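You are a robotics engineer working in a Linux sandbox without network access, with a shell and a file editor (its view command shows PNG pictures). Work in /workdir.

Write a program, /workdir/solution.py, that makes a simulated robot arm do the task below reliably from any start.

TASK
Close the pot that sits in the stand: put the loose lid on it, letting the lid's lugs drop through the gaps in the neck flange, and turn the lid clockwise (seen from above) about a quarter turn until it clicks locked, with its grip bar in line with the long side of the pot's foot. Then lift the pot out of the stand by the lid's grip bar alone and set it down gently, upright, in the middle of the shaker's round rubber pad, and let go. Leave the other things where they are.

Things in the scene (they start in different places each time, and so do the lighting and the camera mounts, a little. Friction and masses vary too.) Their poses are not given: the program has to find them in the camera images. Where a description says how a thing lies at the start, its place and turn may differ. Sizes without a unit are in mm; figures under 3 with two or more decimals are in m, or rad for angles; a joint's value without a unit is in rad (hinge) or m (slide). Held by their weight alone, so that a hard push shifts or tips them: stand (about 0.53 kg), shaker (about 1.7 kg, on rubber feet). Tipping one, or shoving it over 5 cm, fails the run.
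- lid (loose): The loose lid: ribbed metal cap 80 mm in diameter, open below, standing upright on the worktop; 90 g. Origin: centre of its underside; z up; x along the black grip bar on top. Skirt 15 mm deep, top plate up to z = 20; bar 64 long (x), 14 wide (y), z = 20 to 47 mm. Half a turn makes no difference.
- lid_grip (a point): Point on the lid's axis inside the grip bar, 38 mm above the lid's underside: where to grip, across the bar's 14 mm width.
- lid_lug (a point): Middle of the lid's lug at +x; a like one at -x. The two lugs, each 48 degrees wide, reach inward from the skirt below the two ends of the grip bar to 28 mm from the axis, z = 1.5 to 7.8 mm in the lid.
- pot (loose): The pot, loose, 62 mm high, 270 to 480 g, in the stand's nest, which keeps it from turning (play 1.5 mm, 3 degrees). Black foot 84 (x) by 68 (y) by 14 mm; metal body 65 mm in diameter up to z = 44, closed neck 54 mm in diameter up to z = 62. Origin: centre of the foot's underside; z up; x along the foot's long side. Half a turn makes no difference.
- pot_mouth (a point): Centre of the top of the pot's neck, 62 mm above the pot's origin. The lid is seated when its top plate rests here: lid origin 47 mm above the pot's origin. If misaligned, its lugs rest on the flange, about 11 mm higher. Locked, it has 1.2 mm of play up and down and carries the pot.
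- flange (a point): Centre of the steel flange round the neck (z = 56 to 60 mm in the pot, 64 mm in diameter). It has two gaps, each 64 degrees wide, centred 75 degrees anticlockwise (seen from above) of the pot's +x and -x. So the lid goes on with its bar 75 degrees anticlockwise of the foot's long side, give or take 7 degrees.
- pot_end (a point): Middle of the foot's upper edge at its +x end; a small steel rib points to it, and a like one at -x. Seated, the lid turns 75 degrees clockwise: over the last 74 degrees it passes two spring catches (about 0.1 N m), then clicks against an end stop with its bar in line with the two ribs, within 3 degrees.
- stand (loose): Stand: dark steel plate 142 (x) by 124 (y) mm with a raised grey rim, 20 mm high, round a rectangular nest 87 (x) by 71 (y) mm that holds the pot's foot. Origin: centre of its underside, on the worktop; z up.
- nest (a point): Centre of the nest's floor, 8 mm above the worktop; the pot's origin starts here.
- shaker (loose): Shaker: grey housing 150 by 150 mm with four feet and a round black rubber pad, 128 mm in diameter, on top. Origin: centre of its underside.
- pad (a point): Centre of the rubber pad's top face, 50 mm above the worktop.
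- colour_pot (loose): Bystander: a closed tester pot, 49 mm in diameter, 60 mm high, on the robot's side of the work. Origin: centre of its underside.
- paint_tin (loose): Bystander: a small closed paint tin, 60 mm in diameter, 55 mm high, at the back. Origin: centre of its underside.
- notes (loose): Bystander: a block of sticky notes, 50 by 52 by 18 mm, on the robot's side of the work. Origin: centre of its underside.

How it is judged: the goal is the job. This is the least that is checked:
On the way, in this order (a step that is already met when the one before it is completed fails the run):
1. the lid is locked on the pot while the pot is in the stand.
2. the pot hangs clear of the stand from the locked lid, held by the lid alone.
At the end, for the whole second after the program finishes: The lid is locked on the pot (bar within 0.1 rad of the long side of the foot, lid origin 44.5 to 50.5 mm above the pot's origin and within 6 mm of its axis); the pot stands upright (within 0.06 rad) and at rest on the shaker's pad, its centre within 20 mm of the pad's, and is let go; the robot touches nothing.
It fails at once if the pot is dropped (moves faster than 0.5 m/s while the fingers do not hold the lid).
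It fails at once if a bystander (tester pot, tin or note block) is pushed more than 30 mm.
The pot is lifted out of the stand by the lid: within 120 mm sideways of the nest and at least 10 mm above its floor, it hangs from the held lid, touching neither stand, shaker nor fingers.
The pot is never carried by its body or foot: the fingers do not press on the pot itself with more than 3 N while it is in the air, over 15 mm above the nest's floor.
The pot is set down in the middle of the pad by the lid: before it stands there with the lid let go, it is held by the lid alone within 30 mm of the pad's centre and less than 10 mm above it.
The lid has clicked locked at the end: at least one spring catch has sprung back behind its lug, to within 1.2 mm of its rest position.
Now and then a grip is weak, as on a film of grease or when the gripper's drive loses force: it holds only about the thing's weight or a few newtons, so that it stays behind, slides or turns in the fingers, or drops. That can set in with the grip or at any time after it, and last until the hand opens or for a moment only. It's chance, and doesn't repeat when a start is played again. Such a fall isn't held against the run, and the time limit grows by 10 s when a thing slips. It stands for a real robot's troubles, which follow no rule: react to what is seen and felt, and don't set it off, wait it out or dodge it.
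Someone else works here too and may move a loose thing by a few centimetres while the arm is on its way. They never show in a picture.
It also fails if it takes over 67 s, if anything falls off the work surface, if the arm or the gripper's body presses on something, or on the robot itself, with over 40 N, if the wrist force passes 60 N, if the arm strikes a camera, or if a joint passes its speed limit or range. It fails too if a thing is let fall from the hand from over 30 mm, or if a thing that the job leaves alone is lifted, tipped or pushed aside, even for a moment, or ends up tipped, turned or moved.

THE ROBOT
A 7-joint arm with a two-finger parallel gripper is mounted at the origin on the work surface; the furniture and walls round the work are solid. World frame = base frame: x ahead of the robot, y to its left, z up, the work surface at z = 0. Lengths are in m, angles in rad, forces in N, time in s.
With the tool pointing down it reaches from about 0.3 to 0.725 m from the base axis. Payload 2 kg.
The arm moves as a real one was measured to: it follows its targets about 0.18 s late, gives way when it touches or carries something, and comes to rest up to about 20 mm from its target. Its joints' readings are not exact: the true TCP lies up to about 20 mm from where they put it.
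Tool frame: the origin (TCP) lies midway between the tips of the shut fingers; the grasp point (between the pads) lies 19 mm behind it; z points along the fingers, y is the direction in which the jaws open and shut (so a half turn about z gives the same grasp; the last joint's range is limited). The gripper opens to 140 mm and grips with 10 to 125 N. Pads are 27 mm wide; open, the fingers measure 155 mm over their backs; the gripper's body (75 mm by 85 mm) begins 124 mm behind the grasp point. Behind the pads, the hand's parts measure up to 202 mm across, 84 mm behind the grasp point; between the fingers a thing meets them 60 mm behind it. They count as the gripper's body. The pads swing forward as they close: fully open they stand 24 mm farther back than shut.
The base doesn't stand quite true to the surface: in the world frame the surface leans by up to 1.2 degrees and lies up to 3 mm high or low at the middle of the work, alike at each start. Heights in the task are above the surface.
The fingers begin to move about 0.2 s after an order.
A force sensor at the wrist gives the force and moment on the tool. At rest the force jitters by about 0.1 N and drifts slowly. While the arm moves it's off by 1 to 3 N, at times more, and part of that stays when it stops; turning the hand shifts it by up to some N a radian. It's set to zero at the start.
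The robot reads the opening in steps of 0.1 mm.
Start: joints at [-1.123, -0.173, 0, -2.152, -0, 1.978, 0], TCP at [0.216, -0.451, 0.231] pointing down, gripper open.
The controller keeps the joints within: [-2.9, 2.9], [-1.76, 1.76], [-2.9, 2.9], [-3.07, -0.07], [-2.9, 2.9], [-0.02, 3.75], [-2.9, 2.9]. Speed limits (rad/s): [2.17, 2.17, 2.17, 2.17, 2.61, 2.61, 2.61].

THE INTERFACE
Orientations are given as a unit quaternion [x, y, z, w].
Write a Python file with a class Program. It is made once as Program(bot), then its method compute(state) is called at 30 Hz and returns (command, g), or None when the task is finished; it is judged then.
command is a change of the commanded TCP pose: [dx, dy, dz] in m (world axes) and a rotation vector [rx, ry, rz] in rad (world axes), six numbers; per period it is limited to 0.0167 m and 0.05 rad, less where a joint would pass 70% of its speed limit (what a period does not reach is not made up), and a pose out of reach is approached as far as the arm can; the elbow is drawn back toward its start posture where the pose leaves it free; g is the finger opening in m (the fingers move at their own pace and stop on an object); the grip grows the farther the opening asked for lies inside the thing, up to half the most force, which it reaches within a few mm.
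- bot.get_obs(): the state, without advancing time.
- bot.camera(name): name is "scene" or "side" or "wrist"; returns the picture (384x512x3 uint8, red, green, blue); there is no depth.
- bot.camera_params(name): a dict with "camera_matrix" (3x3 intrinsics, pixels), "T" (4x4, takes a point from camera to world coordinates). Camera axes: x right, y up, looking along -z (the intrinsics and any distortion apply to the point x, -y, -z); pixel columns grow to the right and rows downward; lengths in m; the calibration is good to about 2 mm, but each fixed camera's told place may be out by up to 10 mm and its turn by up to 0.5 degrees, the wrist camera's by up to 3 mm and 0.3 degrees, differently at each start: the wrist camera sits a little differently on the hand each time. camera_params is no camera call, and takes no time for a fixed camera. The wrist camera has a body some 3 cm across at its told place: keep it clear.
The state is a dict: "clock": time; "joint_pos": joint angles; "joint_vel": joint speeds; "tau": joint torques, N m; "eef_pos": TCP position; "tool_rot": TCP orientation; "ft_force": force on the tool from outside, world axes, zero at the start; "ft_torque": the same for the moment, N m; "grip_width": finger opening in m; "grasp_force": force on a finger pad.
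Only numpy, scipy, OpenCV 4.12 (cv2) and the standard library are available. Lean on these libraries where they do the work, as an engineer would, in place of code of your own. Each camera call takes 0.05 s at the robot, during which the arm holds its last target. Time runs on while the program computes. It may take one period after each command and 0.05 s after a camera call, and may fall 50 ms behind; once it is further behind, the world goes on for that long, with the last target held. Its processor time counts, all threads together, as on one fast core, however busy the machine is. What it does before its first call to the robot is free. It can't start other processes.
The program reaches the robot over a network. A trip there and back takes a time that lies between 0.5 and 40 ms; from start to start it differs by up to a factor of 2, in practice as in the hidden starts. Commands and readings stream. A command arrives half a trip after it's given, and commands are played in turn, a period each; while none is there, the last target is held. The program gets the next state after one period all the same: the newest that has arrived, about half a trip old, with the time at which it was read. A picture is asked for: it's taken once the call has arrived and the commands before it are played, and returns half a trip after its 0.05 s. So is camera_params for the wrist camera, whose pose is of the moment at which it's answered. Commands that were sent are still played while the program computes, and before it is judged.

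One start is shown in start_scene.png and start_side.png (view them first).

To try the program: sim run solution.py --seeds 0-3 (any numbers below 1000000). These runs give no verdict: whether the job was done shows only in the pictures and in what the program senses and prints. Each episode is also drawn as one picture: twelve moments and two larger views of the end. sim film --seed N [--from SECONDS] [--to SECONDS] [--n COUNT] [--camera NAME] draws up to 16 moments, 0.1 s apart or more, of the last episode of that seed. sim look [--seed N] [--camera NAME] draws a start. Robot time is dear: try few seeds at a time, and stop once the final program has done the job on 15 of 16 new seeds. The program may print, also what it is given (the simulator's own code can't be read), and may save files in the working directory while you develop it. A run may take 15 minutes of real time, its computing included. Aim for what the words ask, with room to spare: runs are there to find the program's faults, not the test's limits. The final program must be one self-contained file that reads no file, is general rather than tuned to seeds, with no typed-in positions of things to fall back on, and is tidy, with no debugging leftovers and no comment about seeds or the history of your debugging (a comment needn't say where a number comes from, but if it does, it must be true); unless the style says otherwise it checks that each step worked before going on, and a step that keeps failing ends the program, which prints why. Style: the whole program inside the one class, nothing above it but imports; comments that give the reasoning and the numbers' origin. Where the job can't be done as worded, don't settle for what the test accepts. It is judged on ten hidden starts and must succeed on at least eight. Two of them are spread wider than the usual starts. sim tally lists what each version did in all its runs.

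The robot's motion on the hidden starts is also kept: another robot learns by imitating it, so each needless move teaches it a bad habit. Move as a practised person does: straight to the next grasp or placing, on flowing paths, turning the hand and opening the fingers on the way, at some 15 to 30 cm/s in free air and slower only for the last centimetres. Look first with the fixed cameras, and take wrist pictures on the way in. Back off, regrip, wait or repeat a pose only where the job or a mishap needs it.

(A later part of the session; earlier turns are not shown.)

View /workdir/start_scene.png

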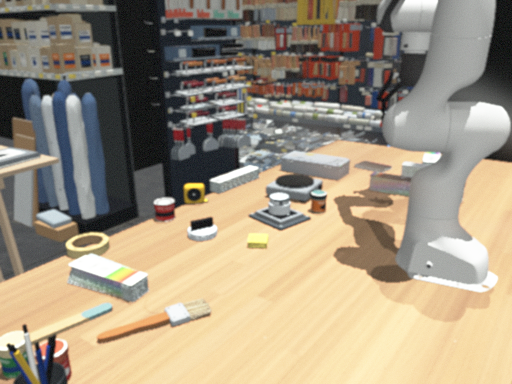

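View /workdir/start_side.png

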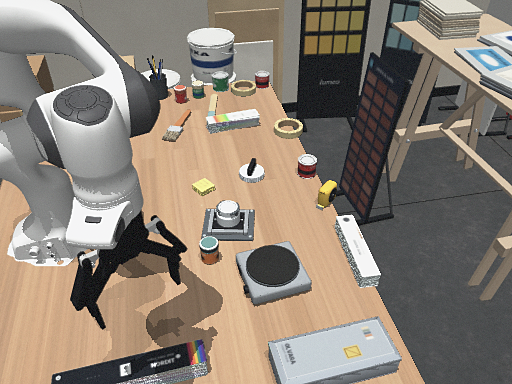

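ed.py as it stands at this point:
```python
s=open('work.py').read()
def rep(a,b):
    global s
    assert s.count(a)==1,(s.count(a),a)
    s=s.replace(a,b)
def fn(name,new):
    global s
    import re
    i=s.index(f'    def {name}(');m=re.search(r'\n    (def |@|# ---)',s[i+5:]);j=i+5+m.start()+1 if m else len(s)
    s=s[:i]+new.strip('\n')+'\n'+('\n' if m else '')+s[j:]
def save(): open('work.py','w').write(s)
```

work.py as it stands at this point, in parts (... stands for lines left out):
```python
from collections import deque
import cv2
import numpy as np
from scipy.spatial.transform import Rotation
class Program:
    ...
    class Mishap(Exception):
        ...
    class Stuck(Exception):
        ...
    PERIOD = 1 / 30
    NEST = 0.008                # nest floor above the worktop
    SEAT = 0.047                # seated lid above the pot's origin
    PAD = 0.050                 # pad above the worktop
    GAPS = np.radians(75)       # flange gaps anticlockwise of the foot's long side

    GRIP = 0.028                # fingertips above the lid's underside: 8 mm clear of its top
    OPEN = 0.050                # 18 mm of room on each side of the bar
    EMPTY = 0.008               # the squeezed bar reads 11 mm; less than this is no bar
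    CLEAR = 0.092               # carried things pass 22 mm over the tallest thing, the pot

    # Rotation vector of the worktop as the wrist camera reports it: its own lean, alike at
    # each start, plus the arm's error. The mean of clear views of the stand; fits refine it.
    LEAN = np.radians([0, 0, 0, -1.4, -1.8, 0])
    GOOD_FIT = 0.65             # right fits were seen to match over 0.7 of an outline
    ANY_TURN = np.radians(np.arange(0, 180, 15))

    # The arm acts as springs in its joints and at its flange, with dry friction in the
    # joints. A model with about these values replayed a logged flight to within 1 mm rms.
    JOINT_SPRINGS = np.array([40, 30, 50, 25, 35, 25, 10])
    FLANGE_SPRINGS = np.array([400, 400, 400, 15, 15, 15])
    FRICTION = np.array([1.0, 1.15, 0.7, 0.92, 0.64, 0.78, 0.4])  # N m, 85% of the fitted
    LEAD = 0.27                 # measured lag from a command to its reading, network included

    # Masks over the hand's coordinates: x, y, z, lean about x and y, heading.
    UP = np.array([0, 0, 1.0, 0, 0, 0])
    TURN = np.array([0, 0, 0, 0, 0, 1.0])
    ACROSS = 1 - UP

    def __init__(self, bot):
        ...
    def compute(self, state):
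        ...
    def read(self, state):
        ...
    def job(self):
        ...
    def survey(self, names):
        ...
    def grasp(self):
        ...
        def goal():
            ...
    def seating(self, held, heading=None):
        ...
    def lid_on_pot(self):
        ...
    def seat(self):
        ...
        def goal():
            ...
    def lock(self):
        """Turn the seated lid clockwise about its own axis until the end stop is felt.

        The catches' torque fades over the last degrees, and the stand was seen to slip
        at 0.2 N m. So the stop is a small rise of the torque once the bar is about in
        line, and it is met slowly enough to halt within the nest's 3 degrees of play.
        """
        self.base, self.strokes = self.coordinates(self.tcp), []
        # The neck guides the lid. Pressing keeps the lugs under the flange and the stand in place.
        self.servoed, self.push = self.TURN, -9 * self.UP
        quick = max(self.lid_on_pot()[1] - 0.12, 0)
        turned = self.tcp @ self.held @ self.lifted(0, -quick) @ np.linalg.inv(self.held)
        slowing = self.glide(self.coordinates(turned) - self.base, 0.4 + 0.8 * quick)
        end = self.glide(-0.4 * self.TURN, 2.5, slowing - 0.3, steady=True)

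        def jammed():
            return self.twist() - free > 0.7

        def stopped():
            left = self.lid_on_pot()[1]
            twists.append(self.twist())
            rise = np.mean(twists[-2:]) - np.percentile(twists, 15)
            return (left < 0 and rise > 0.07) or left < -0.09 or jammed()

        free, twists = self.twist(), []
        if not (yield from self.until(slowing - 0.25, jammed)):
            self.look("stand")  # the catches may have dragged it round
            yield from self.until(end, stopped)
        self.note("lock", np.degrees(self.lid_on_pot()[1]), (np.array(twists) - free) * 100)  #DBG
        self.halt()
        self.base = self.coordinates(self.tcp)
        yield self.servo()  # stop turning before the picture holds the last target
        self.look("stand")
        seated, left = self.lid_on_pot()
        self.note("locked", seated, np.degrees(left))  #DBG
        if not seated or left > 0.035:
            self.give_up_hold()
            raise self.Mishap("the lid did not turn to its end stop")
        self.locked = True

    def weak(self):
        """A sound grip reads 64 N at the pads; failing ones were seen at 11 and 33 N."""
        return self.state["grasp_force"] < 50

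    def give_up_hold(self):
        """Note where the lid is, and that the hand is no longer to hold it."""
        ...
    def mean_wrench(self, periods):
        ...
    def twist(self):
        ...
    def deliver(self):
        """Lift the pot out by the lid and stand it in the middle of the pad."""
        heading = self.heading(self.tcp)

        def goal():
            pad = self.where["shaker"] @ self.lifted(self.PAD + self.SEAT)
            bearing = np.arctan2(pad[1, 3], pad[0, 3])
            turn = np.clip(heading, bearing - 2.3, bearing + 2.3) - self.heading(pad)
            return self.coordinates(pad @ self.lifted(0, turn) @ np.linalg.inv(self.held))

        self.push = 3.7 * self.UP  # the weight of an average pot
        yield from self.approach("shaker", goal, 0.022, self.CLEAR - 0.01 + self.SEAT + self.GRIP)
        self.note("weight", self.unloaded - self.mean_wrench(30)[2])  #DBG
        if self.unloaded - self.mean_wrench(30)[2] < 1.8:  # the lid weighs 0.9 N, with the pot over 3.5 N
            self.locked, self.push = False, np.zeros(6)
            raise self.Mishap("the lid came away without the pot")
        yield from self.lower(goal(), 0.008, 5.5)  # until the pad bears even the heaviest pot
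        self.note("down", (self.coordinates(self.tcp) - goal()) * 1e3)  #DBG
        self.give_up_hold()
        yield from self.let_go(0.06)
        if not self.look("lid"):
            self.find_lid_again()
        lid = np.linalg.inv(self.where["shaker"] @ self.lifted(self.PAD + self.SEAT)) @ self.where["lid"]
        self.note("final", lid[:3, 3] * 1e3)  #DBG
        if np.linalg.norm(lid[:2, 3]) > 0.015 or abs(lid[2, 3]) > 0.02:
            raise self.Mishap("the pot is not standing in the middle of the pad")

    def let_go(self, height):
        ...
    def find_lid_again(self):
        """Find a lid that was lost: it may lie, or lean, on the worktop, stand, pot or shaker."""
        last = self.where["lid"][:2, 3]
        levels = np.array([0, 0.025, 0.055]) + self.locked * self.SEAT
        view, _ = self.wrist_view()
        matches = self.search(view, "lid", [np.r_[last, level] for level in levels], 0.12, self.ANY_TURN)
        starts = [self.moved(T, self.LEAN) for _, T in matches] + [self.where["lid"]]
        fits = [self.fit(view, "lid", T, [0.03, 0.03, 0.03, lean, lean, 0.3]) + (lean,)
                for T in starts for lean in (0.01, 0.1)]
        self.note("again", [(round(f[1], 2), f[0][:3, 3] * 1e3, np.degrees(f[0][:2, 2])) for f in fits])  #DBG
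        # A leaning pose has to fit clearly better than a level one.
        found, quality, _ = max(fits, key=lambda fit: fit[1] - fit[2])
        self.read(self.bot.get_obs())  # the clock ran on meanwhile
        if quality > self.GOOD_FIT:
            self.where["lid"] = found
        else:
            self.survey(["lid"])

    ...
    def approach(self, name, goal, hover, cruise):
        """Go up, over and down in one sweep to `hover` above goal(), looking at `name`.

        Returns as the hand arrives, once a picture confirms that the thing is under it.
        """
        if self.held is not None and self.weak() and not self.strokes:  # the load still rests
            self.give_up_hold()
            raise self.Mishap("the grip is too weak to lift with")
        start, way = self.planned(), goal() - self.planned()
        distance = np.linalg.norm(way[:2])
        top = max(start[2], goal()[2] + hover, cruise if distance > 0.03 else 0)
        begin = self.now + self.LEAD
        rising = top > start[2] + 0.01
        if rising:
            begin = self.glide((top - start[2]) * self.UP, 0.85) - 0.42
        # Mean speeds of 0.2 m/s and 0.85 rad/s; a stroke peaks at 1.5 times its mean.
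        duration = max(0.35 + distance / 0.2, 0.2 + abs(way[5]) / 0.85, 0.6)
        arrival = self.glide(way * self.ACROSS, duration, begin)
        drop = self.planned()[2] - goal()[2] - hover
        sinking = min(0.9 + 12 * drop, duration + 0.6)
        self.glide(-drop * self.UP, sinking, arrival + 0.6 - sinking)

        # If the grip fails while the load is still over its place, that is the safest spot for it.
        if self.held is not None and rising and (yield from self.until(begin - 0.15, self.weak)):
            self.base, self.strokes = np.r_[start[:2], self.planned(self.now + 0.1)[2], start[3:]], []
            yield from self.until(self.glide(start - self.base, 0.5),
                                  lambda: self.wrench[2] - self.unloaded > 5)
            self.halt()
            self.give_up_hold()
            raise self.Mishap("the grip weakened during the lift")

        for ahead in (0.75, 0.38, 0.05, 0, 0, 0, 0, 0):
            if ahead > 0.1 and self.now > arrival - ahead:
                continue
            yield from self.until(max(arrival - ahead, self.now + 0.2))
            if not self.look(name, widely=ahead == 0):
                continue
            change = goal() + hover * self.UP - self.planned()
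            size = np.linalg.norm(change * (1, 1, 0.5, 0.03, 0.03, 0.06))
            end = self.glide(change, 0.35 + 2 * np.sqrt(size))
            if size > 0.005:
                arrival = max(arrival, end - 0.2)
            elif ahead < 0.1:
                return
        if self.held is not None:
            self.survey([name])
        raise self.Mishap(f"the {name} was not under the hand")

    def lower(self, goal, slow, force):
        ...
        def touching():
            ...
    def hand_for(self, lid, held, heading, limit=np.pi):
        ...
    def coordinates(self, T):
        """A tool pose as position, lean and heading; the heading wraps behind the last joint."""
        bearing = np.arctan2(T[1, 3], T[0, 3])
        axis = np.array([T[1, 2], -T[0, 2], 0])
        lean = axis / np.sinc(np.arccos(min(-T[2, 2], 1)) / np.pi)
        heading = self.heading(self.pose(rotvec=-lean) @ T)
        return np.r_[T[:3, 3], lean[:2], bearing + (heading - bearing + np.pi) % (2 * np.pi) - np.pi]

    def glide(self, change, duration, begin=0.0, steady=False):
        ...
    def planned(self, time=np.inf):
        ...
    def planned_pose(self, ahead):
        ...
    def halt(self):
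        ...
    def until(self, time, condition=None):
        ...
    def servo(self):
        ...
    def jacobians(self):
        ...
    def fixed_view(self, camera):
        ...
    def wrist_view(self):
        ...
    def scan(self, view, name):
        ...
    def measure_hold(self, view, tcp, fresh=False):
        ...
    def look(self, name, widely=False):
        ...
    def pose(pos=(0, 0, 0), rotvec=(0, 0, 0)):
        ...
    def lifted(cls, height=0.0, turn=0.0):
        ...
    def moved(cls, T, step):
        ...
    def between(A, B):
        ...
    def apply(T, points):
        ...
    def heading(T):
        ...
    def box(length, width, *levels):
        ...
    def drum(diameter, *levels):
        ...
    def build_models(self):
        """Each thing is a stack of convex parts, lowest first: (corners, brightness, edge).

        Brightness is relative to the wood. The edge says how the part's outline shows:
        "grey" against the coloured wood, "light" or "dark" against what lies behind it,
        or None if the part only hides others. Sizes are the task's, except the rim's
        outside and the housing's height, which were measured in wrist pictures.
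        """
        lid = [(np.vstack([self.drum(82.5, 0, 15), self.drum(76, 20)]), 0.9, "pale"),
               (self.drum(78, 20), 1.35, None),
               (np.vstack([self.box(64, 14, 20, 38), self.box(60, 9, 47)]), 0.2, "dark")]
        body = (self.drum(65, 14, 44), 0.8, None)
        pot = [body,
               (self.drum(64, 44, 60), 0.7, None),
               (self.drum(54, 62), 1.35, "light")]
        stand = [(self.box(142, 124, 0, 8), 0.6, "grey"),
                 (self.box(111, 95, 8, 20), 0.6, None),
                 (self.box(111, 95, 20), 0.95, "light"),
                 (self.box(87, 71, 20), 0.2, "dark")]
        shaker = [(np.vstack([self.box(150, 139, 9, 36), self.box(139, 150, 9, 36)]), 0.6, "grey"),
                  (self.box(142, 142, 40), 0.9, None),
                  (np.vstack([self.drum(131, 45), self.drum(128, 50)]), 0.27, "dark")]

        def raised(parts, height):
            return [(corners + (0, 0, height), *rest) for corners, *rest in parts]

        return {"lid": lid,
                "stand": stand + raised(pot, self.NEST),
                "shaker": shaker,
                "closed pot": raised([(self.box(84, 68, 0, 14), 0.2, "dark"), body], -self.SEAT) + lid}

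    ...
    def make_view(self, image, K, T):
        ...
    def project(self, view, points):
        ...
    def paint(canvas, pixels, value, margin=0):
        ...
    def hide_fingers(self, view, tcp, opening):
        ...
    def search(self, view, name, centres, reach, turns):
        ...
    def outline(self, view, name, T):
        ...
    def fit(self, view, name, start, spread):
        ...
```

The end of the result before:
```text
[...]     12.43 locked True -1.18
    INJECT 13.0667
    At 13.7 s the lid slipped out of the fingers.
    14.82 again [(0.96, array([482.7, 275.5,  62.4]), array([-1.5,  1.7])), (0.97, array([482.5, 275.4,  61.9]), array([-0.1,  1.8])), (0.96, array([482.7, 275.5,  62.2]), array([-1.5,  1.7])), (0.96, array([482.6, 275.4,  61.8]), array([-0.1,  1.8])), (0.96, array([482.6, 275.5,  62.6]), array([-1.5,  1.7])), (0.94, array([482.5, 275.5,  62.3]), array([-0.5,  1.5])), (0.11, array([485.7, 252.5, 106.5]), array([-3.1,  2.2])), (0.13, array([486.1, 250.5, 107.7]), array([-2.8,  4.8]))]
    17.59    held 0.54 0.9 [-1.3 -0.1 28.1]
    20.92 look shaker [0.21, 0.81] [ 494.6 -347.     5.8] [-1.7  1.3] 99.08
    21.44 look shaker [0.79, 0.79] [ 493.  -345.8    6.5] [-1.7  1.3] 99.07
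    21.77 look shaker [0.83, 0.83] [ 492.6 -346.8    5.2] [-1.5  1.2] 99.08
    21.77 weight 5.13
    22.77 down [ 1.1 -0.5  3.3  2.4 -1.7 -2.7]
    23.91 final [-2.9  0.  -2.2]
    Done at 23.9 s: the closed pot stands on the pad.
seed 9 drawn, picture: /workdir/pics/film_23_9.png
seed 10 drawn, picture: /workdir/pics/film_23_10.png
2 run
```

```bash
cd /workdir; python3 - <<'E'
from ed import *
rep('''        if self.held is not None and self.weak() and not self.strokes:  # the load still rests
            self.give_up_hold()
            raise self.Mishap("the grip is too weak to lift with")
''','')
rep('''        rising = top > start[2] + 0.01
        if rising:
            begin = self.glide((top - start[2]) * self.UP, 0.85) - 0.42
''','''        if top > start[2] + 0.01:  # set off sideways halfway up, well clear of the nest's rim
            begin = self.glide((top - start[2]) * self.UP, 0.85) - 0.42
''')
rep('''        # If the grip fails while the load is still over its place, that is the safest spot for it.
        if self.held is not None and rising and (yield from self.until(begin - 0.15, self.weak)):
            self.base, self.strokes = np.r_[start[:2], self.planned(self.now + 0.1)[2], start[3:]], []
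            yield from self.until(self.glide(start - self.base, 0.5),
                                  lambda: self.wrench[2] - self.unloaded > 5)
''','''        # If the grip fails while the load is still over its place, that is the safest spot for it.
        lifting = self.held is not None and np.linalg.norm((self.tcp @ self.held - self.where["lid"])[:3, 3]) < 0.02
        if lifting and (yield from self.until(begin - 0.15, self.weak)):
            self.base, self.strokes = np.r_[start[:2], self.planned(self.now + 0.1)[2], start[3:]], []
            if self.base[2] > start[2] + 0.001:
                yield from self.until(self.glide(start - self.base, 0.5), lambda: self.wrench[2] - self.unloaded > 5)
''')
rep('''        self.locked = True
''','''        self.where["lid"], self.locked = self.tcp @ self.held, True
''')
rep("        for ahead in (0.75","        # Three pictures as the hand slows down; more only if the thing has moved or is not found.\n        for ahead in (0.75")
rep("# Mean speeds of 0.2 m/s","# Mean speeds under 0.2 m/s")
rep('''        or None if the part only hides others. Sizes are the task's, except the rim's
        outside and the housing's height, which were measured in wrist pictures.''','''        "pale" for grey on wood and light elsewhere, or None if the part only hides others.
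        Sizes (mm) are the task's; the lid's ribs, the bevels, the rim's outside and the
        housing's height were estimated from wrist pictures.''')
rep("# N m, 85% of the fitted","# N m, about 85% of the fitted")
rep("# measured lag from a command to its reading, network included","# lag from a command to its reading, tuned on that model")
rep("# carried things pass 22 mm over the tallest thing, the pot","# the carried lid passes 22 mm over the tallest thing, the pot")
rep("# Rotation vector of the worktop","# Tilt of the worktop")
rep("The mean of clear views of the stand; fits","Typical of clear views of the stand; fits")
rep("# right fits were seen to match over 0.7 of an outline","# right fits mostly match 0.8 of an outline or more, wrong ones 0.5 or less")
rep('''        yield from self.approach("shaker"''','''        # With the pot itself in the air, the tallest thing left is 10 mm lower.
        yield from self.approach("shaker"''')
rep('''        view, _ = self.wrist_view()''','''        view = self.wrist_view()[0]''')
rep("    def weak(self):","    # ------------------------------------------------------------------- feeling\n\n    def weak(self):")
rep("the heading wraps behind the last joint","the heading is within a half turn of the arm's bearing")
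save()
E
grep -v '#DBG' work.py > solution.py; cat solution.py | sed -n 1,420p; awk 'length>120' solution.py
```

```bash
cd /workdir; sim run solution.py --seeds 100-107
```

```text
from collections import deque

import cv2
import numpy as np
from scipy.spatial.transform import Rotation


class Program:
    """Lock the lid on the pot, then carry the pot by the lid to the shaker's pad.

    The side camera finds the three things. Wrist pictures on the way in place each one
    relative to the hand, so the errors of the joint readings cancel. The last
    millimetres, the turn and the setting down go by the wrist force.
    The job is a generator that yields one command per period. Units are m, rad, N and s
    unless a comment says otherwise; poses are 4x4 matrices.
    """

    class Mishap(Exception):
        """A step did not work, but the job can be taken up again."""

    class Stuck(Exception):
        """The job cannot go on."""

    # From the task.
    PERIOD = 1 / 30
    NEST = 0.008                # nest floor above the worktop
    SEAT = 0.047                # seated lid above the pot's origin
    PAD = 0.050                 # pad above the worktop
    GAPS = np.radians(75)       # flange gaps anticlockwise of the foot's long side

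    GRIP = 0.028                # fingertips above the lid's underside: 8 mm clear of its top
    OPEN = 0.050                # 18 mm of room on each side of the bar
    EMPTY = 0.008               # the squeezed bar reads 11 mm; less than this is no bar
    CLEAR = 0.092               # the carried lid passes 22 mm over the tallest thing, the pot

    # Tilt of the worktop as the wrist camera reports it: its own lean, alike at
    # each start, plus the arm's error. Typical of clear views of the stand; fits refine it.
    LEAN = np.radians([0, 0, 0, -1.4, -1.8, 0])
    GOOD_FIT = 0.65             # right fits mostly match 0.8 of an outline or more, wrong ones 0.5 or less
    ANY_TURN = np.radians(np.arange(0, 180, 15))

    # The arm acts as springs in its joints and at its flange, with dry friction in the
    # joints. A model with about these values replayed a logged flight to within 1 mm rms.
    JOINT_SPRINGS = np.array([40, 30, 50, 25, 35, 25, 10])
    FLANGE_SPRINGS = np.array([400, 400, 400, 15, 15, 15])
    FRICTION = np.array([1.0, 1.15, 0.7, 0.92, 0.64, 0.78, 0.4])  # N m, about 85% of the fitted
    LEAD = 0.27                 # lag from a command to its reading, tuned on that model

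    # Masks over the hand's coordinates: x, y, z, lean about x and y, heading.
    UP = np.array([0, 0, 1.0, 0, 0, 0])
    TURN = np.array([0, 0, 0, 0, 0, 1.0])
    ACROSS = 1 - UP

    def __init__(self, bot):
        cv2.setNumThreads(1)
        self.models = self.build_models()
        self.bot = bot
        self.read(bot.get_obs())
        wrist = bot.camera_params("wrist")
        self.lens, self.mount = wrist["camera_matrix"], np.linalg.inv(self.tcp) @ wrist["T"]

        self.base, self.strokes = self.coordinates(self.tcp), []
        self.commanded = self.tcp
        self.trim, self.drag, self.push = np.zeros(6), np.zeros(7), np.zeros(6)
        self.servoed = np.ones(6)
        self.opening = self.OPEN

        self.where = {}             # pose of each thing when it was last seen or let go
        self.held = None            # the lid's pose in the tool frame while it is gripped
        self.locked = False
        self.felt = deque(maxlen=30)  # the last second's wrenches
        self.unloaded = 0.0         # mean vertical force with the hand empty
        self.script = self.job()

    def compute(self, state):
        self.read(state)
        self.felt.append(self.wrench)
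        command = next(self.script, None)
        return None if command is None else (command, self.opening)

    def read(self, state):
        self.state, self.now = state, state["clock"]
        self.tcp = self.pose(state["eef_pos"], Rotation.from_quat(state["tool_rot"]).as_rotvec())
        self.wrench = np.r_[state["ft_force"], state["ft_torque"]]

    # ----------------------------------------------------------------------- job

    def job(self):
        try:
            self.survey(["shaker", "stand", "lid"])  # the most distinctive first
            for _ in range(5):
                try:
                    if self.held is None:
                        yield from self.grasp()
                    if not self.locked:
                        yield from self.seat()
                        yield from self.lock()
                    yield from self.deliver()
                    print(f"Done at {self.now:.1f} s: the closed pot stands on the pad.")
                    return
                except self.Mishap as mishap:
                    print(f"At {self.now:.1f} s {mishap}.")
                    if self.held is None:
                        yield from self.let_go(0.07)
                        self.find_lid_again()
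            raise self.Stuck("five attempts have failed")
        except self.Stuck as reason:
            print(f"Giving up: {reason}.")

    def survey(self, names):
        """Find things with the side camera, or with the scene camera if that is unsure."""
        side = self.fixed_view("side")
        for name in names:
            score, found = self.scan(side, name)
            if score < 1.45:  # look-alikes were seen to score up to 1.4 of the possible 2
                score, found = max((score, found), self.scan(self.fixed_view("scene"), name),
                                   key=lambda match: match[0])
            if score < 1.2:
                raise self.Stuck(f"neither fixed camera shows the {name} upright")
            self.where[name] = self.moved(found, self.LEAN)
        self.read(self.bot.get_obs())  # the clock ran on meanwhile

    def grasp(self):
        """Grip the bar, wherever the lid is, and measure how the lid sits in the hand."""
        ideal = self.pose((0, 0, self.GRIP), (np.pi, 0, 0))
        heading = self.planned()[5]
        if not self.locked:  # the grip that needs the least turning, now and on to the pot
            heading = (heading + self.seating(ideal)[5]) / 2
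        heading = self.hand_for(self.where["lid"], ideal, heading, 1)[5]

        def goal():
            return self.hand_for(self.where["lid"], ideal, heading)

        yield from self.approach("lid", goal, 0.055, self.CLEAR + 0.02)
        self.unloaded = self.mean_wrench(30)[2]
        self.glide(goal() + 0.018 * self.UP - self.planned(), 0.65)
        end = self.glide(-0.018 * self.UP, 1.05)  # a slow tail, or the arm overshoots by 4 mm
        yield from self.until(end - 0.85)
        if self.look("lid"):
            if np.linalg.norm((goal() - self.planned())[:2]) > 0.012:
                self.halt()
                raise self.Mishap("the lid moved from under the hand")
            self.glide(goal() - self.planned(), 0.4)
        if (yield from self.until(end - 0.25, lambda: self.wrench[2] - self.unloaded > 6)):
            self.halt()
            if self.tcp[2, 3] - goal()[2] > 0.008:
                raise self.Mishap("the fingers met something on the way down")
            self.glide(0.002 * self.UP, 0.2)

        self.opening = 0.0  # the fingers start 0.2 s late, as the hand arrives
        firm = yield from self.until(self.now + 1, lambda: not self.weak())
        if not (firm and self.EMPTY < self.state["grip_width"] < 0.017):
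            raise self.Mishap("the fingers got no firm hold of the bar")
        # The pads square the bar to the hand, but leave its lean about the jaws' axis.
        normal = self.tcp[:3, :3].T @ self.where["lid"][:3, 2]
        self.held = self.pose(rotvec=(0, -normal[0], 0)) @ ideal
        self.measure_hold(*self.wrist_view(), fresh=True)
        # The jaws centre the bar, so any sideways offset seen is the camera mount's error.
        self.mount[1, 3] -= self.held[1, 3]
        self.held[1, 3] = 0

    def seating(self, held, heading=None):
        """Hand coordinates with the lid seated on the pot, its lugs in the gaps."""
        lid = self.where["stand"] @ self.lifted(self.NEST + self.SEAT, self.GAPS)
        if heading is None:  # wound anticlockwise, ready for the turn
            return self.hand_for(lid, held, np.pi, 0.8)
        return self.hand_for(lid, held, heading)

    def lid_on_pot(self):
        """Whether the held lid is seated, and how far it has yet to turn to be in line."""
        lid = np.linalg.inv(self.where["stand"] @ self.lifted(self.NEST + self.SEAT)) @ self.tcp @ self.held
        seated = np.linalg.norm(lid[:2, 3]) < 0.012 and lid[2, 3] < 0.007  # on the flange: 11 mm
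        return seated, (self.heading(lid) + 0.5) % np.pi - 0.5

    def seat(self):
        """Bring the lid over the pot and lower it until the lugs are through the gaps."""
        heading = self.seating(self.held)[5]

        def goal():
            return self.seating(self.held, heading)

        # After a mishap the lid may have been gripped where it already sits.
        if np.linalg.norm(self.tcp[:3, 3] - goal()[:3]) < 0.03 and self.look("stand") and self.lid_on_pot()[0]:
            return
        yield from self.approach("stand", goal, 0.033, self.CLEAR + self.GRIP)
        # Seated lids were measured to lie on average 1 mm farther from the camera than aimed.
        shift = np.r_[0.001 * self.tcp[:2, 0], 0, 0, 0, 0]
        for tries_left in reversed(range(5)):
            yield from self.lower(goal() + shift, 0.015, 2.5)
            if self.lid_on_pot()[0]:
                return
            # Lean on it: that may push it home, and shows where it is caught if not.
            self.servoed, self.push = self.ACROSS, -7 * self.UP
            yield from self.until(self.now + 0.3)
            self.look("stand")
            pressed, off = self.mean_wrench(3), self.tcp[:2, 3] - goal()[:2]
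            if self.lid_on_pot()[0]:
                return
            self.halt()
            if tries_left:
                print(f"At {self.now:.1f} s the lid is caught on the neck.")
                yield from self.until(self.glide(0.005 * self.UP, 0.3) + 0.1)
                # The lid clears the neck by only 1 mm. It has to go toward the side that touched,
                # found from the moment about the lid, which is some 0.3 m below the sensor.
                force, moment = np.split(pressed - self.mean_wrench(4), 2)
                side = np.array([-moment[1], moment[0]]) - 0.3 * force[:2]
                shift[:2] = off + 0.0018 * side / np.linalg.norm(side)
        self.give_up_hold()  # it may sit askew in the hand; left on the flange it comes level
        raise self.Mishap("the lugs did not go through the gaps")

    def lock(self):
        """Turn the seated lid clockwise about its own axis until the end stop is felt.

        The catches' torque fades over the last degrees, and the stand was seen to slip
        at 0.2 N m. So the stop is a small rise of the torque once the bar is about in
        line, and it is met slowly enough to halt within the nest's 3 degrees of play.
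        """
        self.base, self.strokes = self.coordinates(self.tcp), []
        # The neck guides the lid. Pressing keeps the lugs under the flange and the stand in place.
        self.servoed, self.push = self.TURN, -9 * self.UP
        quick = max(self.lid_on_pot()[1] - 0.12, 0)
        turned = self.tcp @ self.held @ self.lifted(0, -quick) @ np.linalg.inv(self.held)
        slowing = self.glide(self.coordinates(turned) - self.base, 0.4 + 0.8 * quick)
        end = self.glide(-0.4 * self.TURN, 2.5, slowing - 0.3, steady=True)

        def jammed():
            return self.twist() - free > 0.7

        def stopped():
            left = self.lid_on_pot()[1]
            twists.append(self.twist())
            rise = np.mean(twists[-2:]) - np.percentile(twists, 15)
            return (left < 0 and rise > 0.07) or left < -0.09 or jammed()

        free, twists = self.twist(), []
        if not (yield from self.until(slowing - 0.25, jammed)):
            self.look("stand")  # the catches may have dragged it round
            yield from self.until(end, stopped)
        self.halt()
        self.base = self.coordinates(self.tcp)
        yield self.servo()  # stop turning before the picture holds the last target
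        self.look("stand")
        seated, left = self.lid_on_pot()
        if not seated or left > 0.035:
            self.give_up_hold()
            raise self.Mishap("the lid did not turn to its end stop")
        self.where["lid"], self.locked = self.tcp @ self.held, True

    # ------------------------------------------------------------------- feeling

    def weak(self):
        """A sound grip reads 64 N at the pads; failing ones were seen at 11 and 33 N."""
        return self.state["grasp_force"] < 50

    def give_up_hold(self):
        """Note where the lid is, and that the hand is no longer to hold it."""
        self.where["lid"], self.held = self.tcp @ self.held, None

    def mean_wrench(self, periods):
        return np.mean(list(self.felt)[-periods:], axis=0)

    def twist(self):
        """Torque about the hand's axis, which runs through the sensor; anticlockwise from above."""
        return -self.wrench[3:] @ self.tcp[:3, 2]

    def deliver(self):
        """Lift the pot out by the lid and stand it in the middle of the pad."""
        heading = self.heading(self.tcp)

        def goal():
            pad = self.where["shaker"] @ self.lifted(self.PAD + self.SEAT)
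            bearing = np.arctan2(pad[1, 3], pad[0, 3])
            turn = np.clip(heading, bearing - 2.3, bearing + 2.3) - self.heading(pad)
            return self.coordinates(pad @ self.lifted(0, turn) @ np.linalg.inv(self.held))

        self.push = 3.7 * self.UP  # the weight of an average pot
        # With the pot itself in the air, the tallest thing left is 10 mm lower.
        yield from self.approach("shaker", goal, 0.022, self.CLEAR - 0.01 + self.SEAT + self.GRIP)
        if self.unloaded - self.mean_wrench(30)[2] < 1.8:  # the lid weighs 0.9 N, with the pot over 3.5 N
            self.locked, self.push = False, np.zeros(6)
            raise self.Mishap("the lid came away without the pot")
        yield from self.lower(goal(), 0.008, 5.5)  # until the pad bears even the heaviest pot
        self.give_up_hold()
        yield from self.let_go(0.06)
        if not self.look("lid"):
            self.find_lid_again()
        lid = np.linalg.inv(self.where["shaker"] @ self.lifted(self.PAD + self.SEAT)) @ self.where["lid"]
        if np.linalg.norm(lid[:2, 3]) > 0.015 or abs(lid[2, 3]) > 0.02:
            raise self.Mishap("the pot is not standing in the middle of the pad")

    def let_go(self, height):
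        """Open the hand and draw it straight up until it is `height` above its grip."""
        self.base, self.strokes = self.planned(self.now + self.LEAD), []
        self.servoed, self.push = np.ones(6), np.zeros(6)
        self.opening = self.OPEN
        # The fingers open within 0.3 s of the order, before this stroke has got going.
        rise = max(self.where["lid"][2, 3] + self.GRIP + height - self.base[2], 0)
        yield from self.until(self.glide(rise * self.UP, 0.65, self.now + 0.38))

    def find_lid_again(self):
        """Find a lid that was lost: it may lie, or lean, on the worktop, stand, pot or shaker."""
        last = self.where["lid"][:2, 3]
        levels = np.array([0, 0.025, 0.055]) + self.locked * self.SEAT
        view = self.wrist_view()[0]
        matches = self.search(view, "lid", [np.r_[last, level] for level in levels], 0.12, self.ANY_TURN)
        starts = [self.moved(T, self.LEAN) for _, T in matches] + [self.where["lid"]]
        fits = [self.fit(view, "lid", T, [0.03, 0.03, 0.03, lean, lean, 0.3]) + (lean,)
                for T in starts for lean in (0.01, 0.1)]
        # A leaning pose has to fit clearly better than a level one.
        found, quality, _ = max(fits, key=lambda fit: fit[1] - fit[2])
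        self.read(self.bot.get_obs())  # the clock ran on meanwhile
        if quality > self.GOOD_FIT:
            self.where["lid"] = found
        else:
            self.survey(["lid"])

    # -------------------------------------------------------------------- motion

    def approach(self, name, goal, hover, cruise):
        """Go up, over and down in one sweep to `hover` above goal(), looking at `name`.

        Returns as the hand arrives, once a picture confirms that the thing is under it.
        """
        start, way = self.planned(), goal() - self.planned()
        distance = np.linalg.norm(way[:2])
        top = max(start[2], goal()[2] + hover, cruise if distance > 0.03 else 0)
        begin = self.now + self.LEAD
        if top > start[2] + 0.01:  # set off sideways halfway up, well clear of the nest's rim
            begin = self.glide((top - start[2]) * self.UP, 0.85) - 0.42
        # Mean speeds under 0.2 m/s and 0.85 rad/s; a stroke peaks at 1.5 times its mean.
        duration = max(0.35 + distance / 0.2, 0.2 + abs(way[5]) / 0.85, 0.6)
        arrival = self.glide(way * self.ACROSS, duration, begin)
        drop = self.planned()[2] - goal()[2] - hover
        sinking = min(0.9 + 12 * drop, duration + 0.6)
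        self.glide(-drop * self.UP, sinking, arrival + 0.6 - sinking)

        # If the grip fails while the load is still over its place, that is the safest spot for it.
        lifting = self.held is not None and np.linalg.norm((self.tcp @ self.held - self.where["lid"])[:3, 3]) < 0.02
        if lifting and (yield from self.until(begin - 0.15, self.weak)):
            self.base, self.strokes = np.r_[start[:2], self.planned(self.now + 0.1)[2], start[3:]], []
            if self.base[2] > start[2] + 0.001:
                yield from self.until(self.glide(start - self.base, 0.5), lambda: self.wrench[2] - self.unloaded > 5)
            self.halt()
            self.give_up_hold()
            raise self.Mishap("the grip weakened during the lift")

        # Three pictures as the hand slows down; more only if the thing has moved or is not found.
        for ahead in (0.75, 0.38, 0.05, 0, 0, 0, 0, 0):
            if ahead > 0.1 and self.now > arrival - ahead:
                continue
            yield from self.until(max(arrival - ahead, self.now + 0.2))
            if not self.look(name, widely=ahead == 0):
                continue
            change = goal() + hover * self.UP - self.planned()
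            size = np.linalg.norm(change * (1, 1, 0.5, 0.03, 0.03, 0.06))
            end = self.glide(change, 0.35 + 2 * np.sqrt(size))
            if size > 0.005:
                arrival = max(arrival, end - 0.2)
            elif ahead < 0.1:
                return
        if self.held is not None:
            self.survey([name])
        raise self.Mishap(f"the {name} was not under the hand")

    def lower(self, goal, slow, force):
        """Sink toward goal, at 25 mm/s for the last `slow`, until `force` pushes back."""
        self.glide((goal - self.planned()) * self.ACROSS, 0.3)
        # The creep covers 10 mm of the way while the quicker stroke lasts.
        self.glide(-max(self.planned()[2] - goal[2] - slow - 0.010, 0) * self.UP, 0.45)
        depth = self.planned()[2] - goal[2] + 0.015
        end = self.glide(-depth * self.UP, depth / 0.025, steady=True)
        readings = []

        def touching():
            readings.append(self.wrench[2])
            return min(readings[-2:]) - np.median(readings[:10]) > force

        if not (yield from self.until(end, touching)):
            raise self.Stuck("nothing was felt where the load should rest")
        self.halt()

    def hand_for(self, lid, held, heading, limit=np.pi):
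        """Hand coordinates that put the lid at a pose: of the two, that nearer `heading`.

        The last joint stays within `limit` and a quarter turn of its middle.
        """
        bearing = np.arctan2(lid[1, 3], lid[0, 3])
        heading = np.clip(heading, bearing - limit, bearing + limit)
        options = [self.coordinates(lid @ self.lifted(0, turn) @ np.linalg.inv(held)) for turn in (0, np.pi)]
        return min(options, key=lambda option: abs(option[5] - heading))

    def coordinates(self, T):
        """A tool pose as position, lean and heading; the heading is within a half turn of the arm's bearing."""
        bearing = np.arctan2(T[1, 3], T[0, 3])
        axis = np.array([T[1, 2], -T[0, 2], 0])
        lean = axis / np.sinc(np.arccos(min(-T[2, 2], 1)) / np.pi)
        heading = self.heading(self.pose(rotvec=-lean) @ T)
        return np.r_[T[:3, 3], lean[:2], bearing + (heading - bearing + np.pi) % (2 * np.pi) - np.pi]

    def glide(self, change, duration, begin=0.0, steady=False):
        """Add a stroke to the plan and return when it ends. Strokes overlap and add up."""
        begin = max(begin, self.now + self.LEAD)
        self.strokes.append((change, begin, duration, steady))
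        return begin + duration

    def planned(self, time=np.inf):
        """The hand's planned coordinates at a time, by default when all strokes are done."""
        total = self.base.copy()
        for change, begin, duration, steady in self.strokes:
            u = min(max((time - begin) / duration, 0), 1)
            total += change * (u if steady else u * u * (3 - 2 * u))
        return total

    def planned_pose(self, ahead):
        c = self.planned(self.now + ahead)
        return self.pose(c[:3], (c[3], c[4], 0)) @ self.lifted(0, c[5]) @ np.diag([1, -1, -1, 1])

    def halt(self):
        """Drop the rest of the plan and stay at the height that the hand has."""
        self.base, self.strokes = self.planned(self.now), []
```

```text
seed 100: ran (18.11 s, 0.41 s of it while the program computed)
  peaks (forces smoothed over 0.04 s; joint_speed as a share of its limit): {'wrist_N': 8.46, 'joint_speed': 0.47}
  printed:
    Done at 16.8 s: the closed pot stands on the pad.
seed 101: ran (19.77 s, 0.43 s of it while the program computed)
  peaks (forces smoothed over 0.04 s; joint_speed as a share of its limit): {'wrist_N': 10.34, 'joint_speed': 0.47}
  printed:
    Done at 18.5 s: the closed pot stands on the pad.
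seed 102: ran (18.72 s, 0.38 s of it while the program computed)
  peaks (forces smoothed over 0.04 s; joint_speed as a share of its limit): {'wrist_N': 11.26, 'joint_speed': 0.51}; upsets: ['lid was moved 26 mm at 2.1 s']
  printed:
    Done at 17.4 s: the closed pot stands on the pad.
seed 103: ran (18.45 s, 0.48 s of it while the program computed)
  peaks (forces smoothed over 0.04 s; joint_speed as a share of its limit): {'wrist_N': 10.89, 'joint_speed': 0.49}; upsets: ['lid was moved 18 mm at 2.1 s']
  printed:
    Done at 17.1 s: the closed pot stands on the pad.
seed 104: ran (17.57 s, 0.42 s of it while the program computed)
  peaks (forces smoothed over 0.04 s; joint_speed as a share of its limit): {'wrist_N': 11.39, 'joint_speed': 0.49}
  printed:
    Done at 16.3 s: the closed pot stands on the pad.
seed 105: ran (21.72 s, 0.47 s of it while the program computed)
  peaks (forces smoothed over 0.04 s; joint_speed as a share of its limit): {'wrist_N': 10.45, 'joint_speed': 0.49}; upsets: ['lid was moved 29 mm at 4.3 s']
  printed:
    Done at 20.4 s: the closed pot stands on the pad.
seed 106: ran (19.05 s, 0.49 s of it while the program computed)
  peaks (forces smoothed over 0.04 s; joint_speed as a share of its limit): {'wrist_N': 12.12, 'joint_speed': 0.5}
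  printed:
    Done at 17.7 s: the closed pot stands on the pad.
seed 107: ran (21.52 s, 0.42 s of it while the program computed)
  peaks (forces smoothed over 0.04 s; joint_speed as a share of its limit): {'wrist_N': 12.06, 'joint_speed': 0.49}
  printed:
    Done at 20.2 s: the closed pot stands on the pad.
seed 100 drawn, picture: /workdir/pics/film_31_100.png
seed 101 drawn, picture: /workdir/pics/film_31_101.png
seed 102 drawn, picture: /workdir/pics/film_31_102.png
seed 103 drawn, picture: /workdir/pics/film_31_103.png
seed 104 drawn, picture: /workdir/pics/film_31_104.png
seed 105 drawn, picture: /workdir/pics/film_31_105.png
seed 106 drawn, picture: /workdir/pics/film_31_106.png
seed 107 drawn, picture: /workdir/pics/film_31_107.png
8 run
```

```bash
cd /workdir; python3 - <<'E'
import ast
s=old=open('solution.py').read()
i=s.index("    # ------------------------------------------------------------------- feeling");j=s.index("    def deliver(")
blk=s[i:j];s=s[:i]+s[j:];k=s.index("    # -------------------------------------------------------------------- motion");s=s[:k]+blk+s[k:]
f=lambda t:sorted(ast.dump(n) for n in ast.parse(t).body[-1].body)
print('same code:',f(s)==f(old));open('solution.py','w').write(s)
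E
grep -n "dbg\|note(\|shown(\|open(\|seed" solution.py; sim run solution.py --seeds 108-115 | grep -v drawn; python3 -c "
import cv2,glob,numpy as np
O=[cv2.resize(cv2.imread(glob.glob(f'pics/film_*_{s}.png')[0])[675:],None,fx=.53,fy=.53,interpolation=cv2.INTER_AREA) for s in range(100,116)]
O+=[O[0]*0]*2
cv2.imwrite('m.png',np.vstack([np.hstack(O[k:k+3]) for k in range(0,18,3)]))"
```

View /workdir/m.png

```text
same code: True
seed 108: ran (19.9 s, 0.46 s of it while the program computed)
  peaks (forces smoothed over 0.04 s; joint_speed as a share of its limit): {'wrist_N': 11.91, 'joint_speed': 0.48}; upsets: ['lid was moved 27 mm at 2.4 s']
  printed:
    Done at 18.6 s: the closed pot stands on the pad.
seed 109: ran (22.92 s, 0.59 s of it while the program computed)
  peaks (forces smoothed over 0.04 s; joint_speed as a share of its limit): {'wrist_N': 11.31, 'joint_speed': 0.48}
  printed:
    At 13.4 s the grip weakened during the lift.
    Done at 21.6 s: the closed pot stands on the pad.
seed 110: ran (19.54 s, 0.45 s of it while the program computed)
  peaks (forces smoothed over 0.04 s; joint_speed as a share of its limit): {'wrist_N': 12.41, 'joint_speed': 0.49}
  printed:
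    Done at 18.2 s: the closed pot stands on the pad.
seed 111: ran (21.92 s, 0.39 s of it while the program computed)
  peaks (forces smoothed over 0.04 s; joint_speed as a share of its limit): {'wrist_N': 11.84, 'joint_speed': 0.49}
  printed:
    At 11.2 s the lid is caught on the neck.
    Done at 20.6 s: the closed pot stands on the pad.
seed 112: ran (17.67 s, 0.41 s of it while the program computed)
  peaks (forces smoothed over 0.04 s; joint_speed as a share of its limit): {'wrist_N': 11.45, 'joint_speed': 0.47}
  printed:
    Done at 16.4 s: the closed pot stands on the pad.
seed 113: ran (21.17 s, 0.45 s of it while the program computed)
  peaks (forces smoothed over 0.04 s; joint_speed as a share of its limit): {'wrist_N': 8.98, 'joint_speed': 0.49}
  printed:
    Done at 19.9 s: the closed pot stands on the pad.
seed 114: ran (27.7 s, 0.89 s of it while the program computed)
  peaks (forces smoothed over 0.04 s; joint_speed as a share of its limit): {'wrist_N': 9.32, 'joint_speed': 0.49}
  printed:
    At 6.8 s the grip weakened during the lift.
    At 10.7 s the grip weakened during the lift.
    Done at 26.4 s: the closed pot stands on the pad.
seed 115: ran (19.6 s, 0.43 s of it while the program computed)
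  peaks (forces smoothed over 0.04 s; joint_speed as a share of its limit): {'wrist_N': 9.5, 'joint_speed': 0.48}
  printed:
    Done at 18.3 s: the closed pot stands on the pad.
8 run
```

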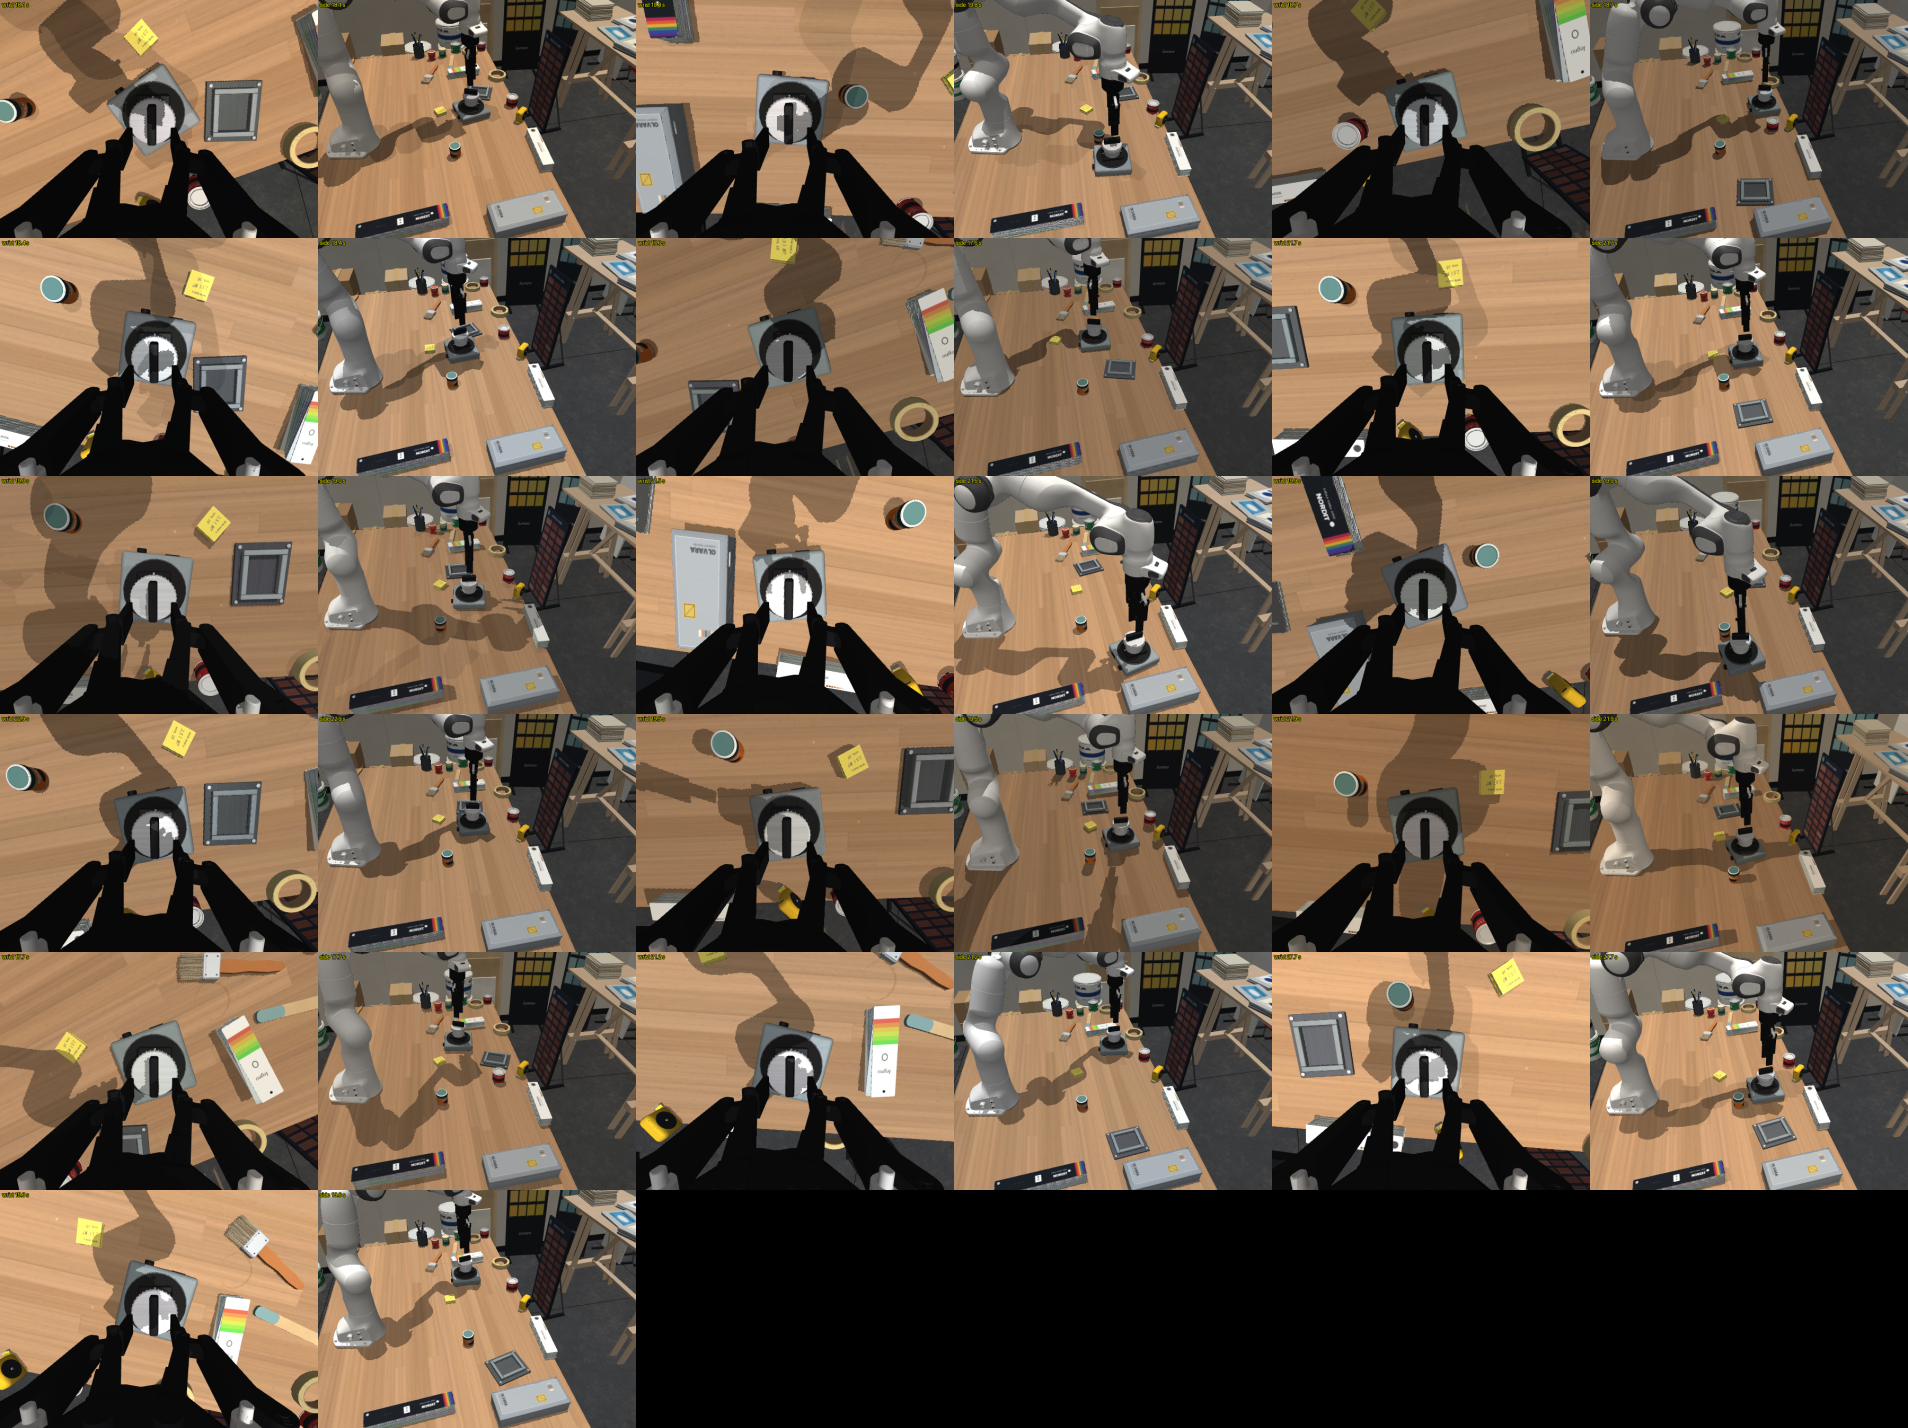

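```bash
cd /workdir; sim run solution.py --seeds 114; sim tally; mkdir -p dev; mv $(ls *.py *.txt *.sh m.png m2.png | grep -v '^solution.py$') data dev/; ls
```

```text
seed 114: ran (21.34 s, 0.39 s of it while the program computed)
  peaks (forces smoothed over 0.04 s; joint_speed as a share of its limit): {'wrist_N': 8.19, 'joint_speed': 0.49}
  printed:
    At 10.8 s the lid is caught on the neck.
    Done at 20.0 s: the closed pot stands on the pad.
seed 114 drawn, picture: /workdir/pics/film_40_114.png
1 run
version 1, probe.py: 2 runs, on seeds 0-1; peak wrist force 0 N, highest fall 0 mm, largest shift of a thing to be left alone 0 mm
version 2, explore.py: 1 runs, on seeds 0; peak wrist force 4 N, highest fall 0 mm, largest shift of a thing to be left alone 0 mm
version 3, dev.py: 1 runs, on seeds 0; peak wrist force 11 N, highest fall 0 mm, largest shift of a thing to be left alone 0 mm
version 4, dev.py: 3 runs, on seeds 0-2; peak wrist force 13 N, highest fall 1 mm, largest shift of a thing to be left alone 0 mm
version 5, dev.py: 6 runs, on seeds 3-8; peak wrist force 14 N, highest fall 0 mm, largest shift of a thing to be left alone 0 mm
version 6, dev.py: 8 runs, on seeds 8-15; peak wrist force 19 N, highest fall 41 mm, largest shift of a thing to be left alone 0 mm
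version 7, dev_inject.py: 2 runs, on seeds 9-10; peak wrist force 13 N, highest fall 62 mm, largest shift of a thing to be left alone 0 mm
version 8, solution.py: 8 runs, on seeds 100-107; peak wrist force 12 N, highest fall 0 mm, largest shift of a thing to be left alone 0 mm
version 9, solution.py as it stands: 9 runs, on seeds 108-115; peak wrist force 12 N, highest fall 0 mm, largest shift of a thing to be left alone 0 mm
dev
pics
solution.py
start_scene.png
start_side.png
```

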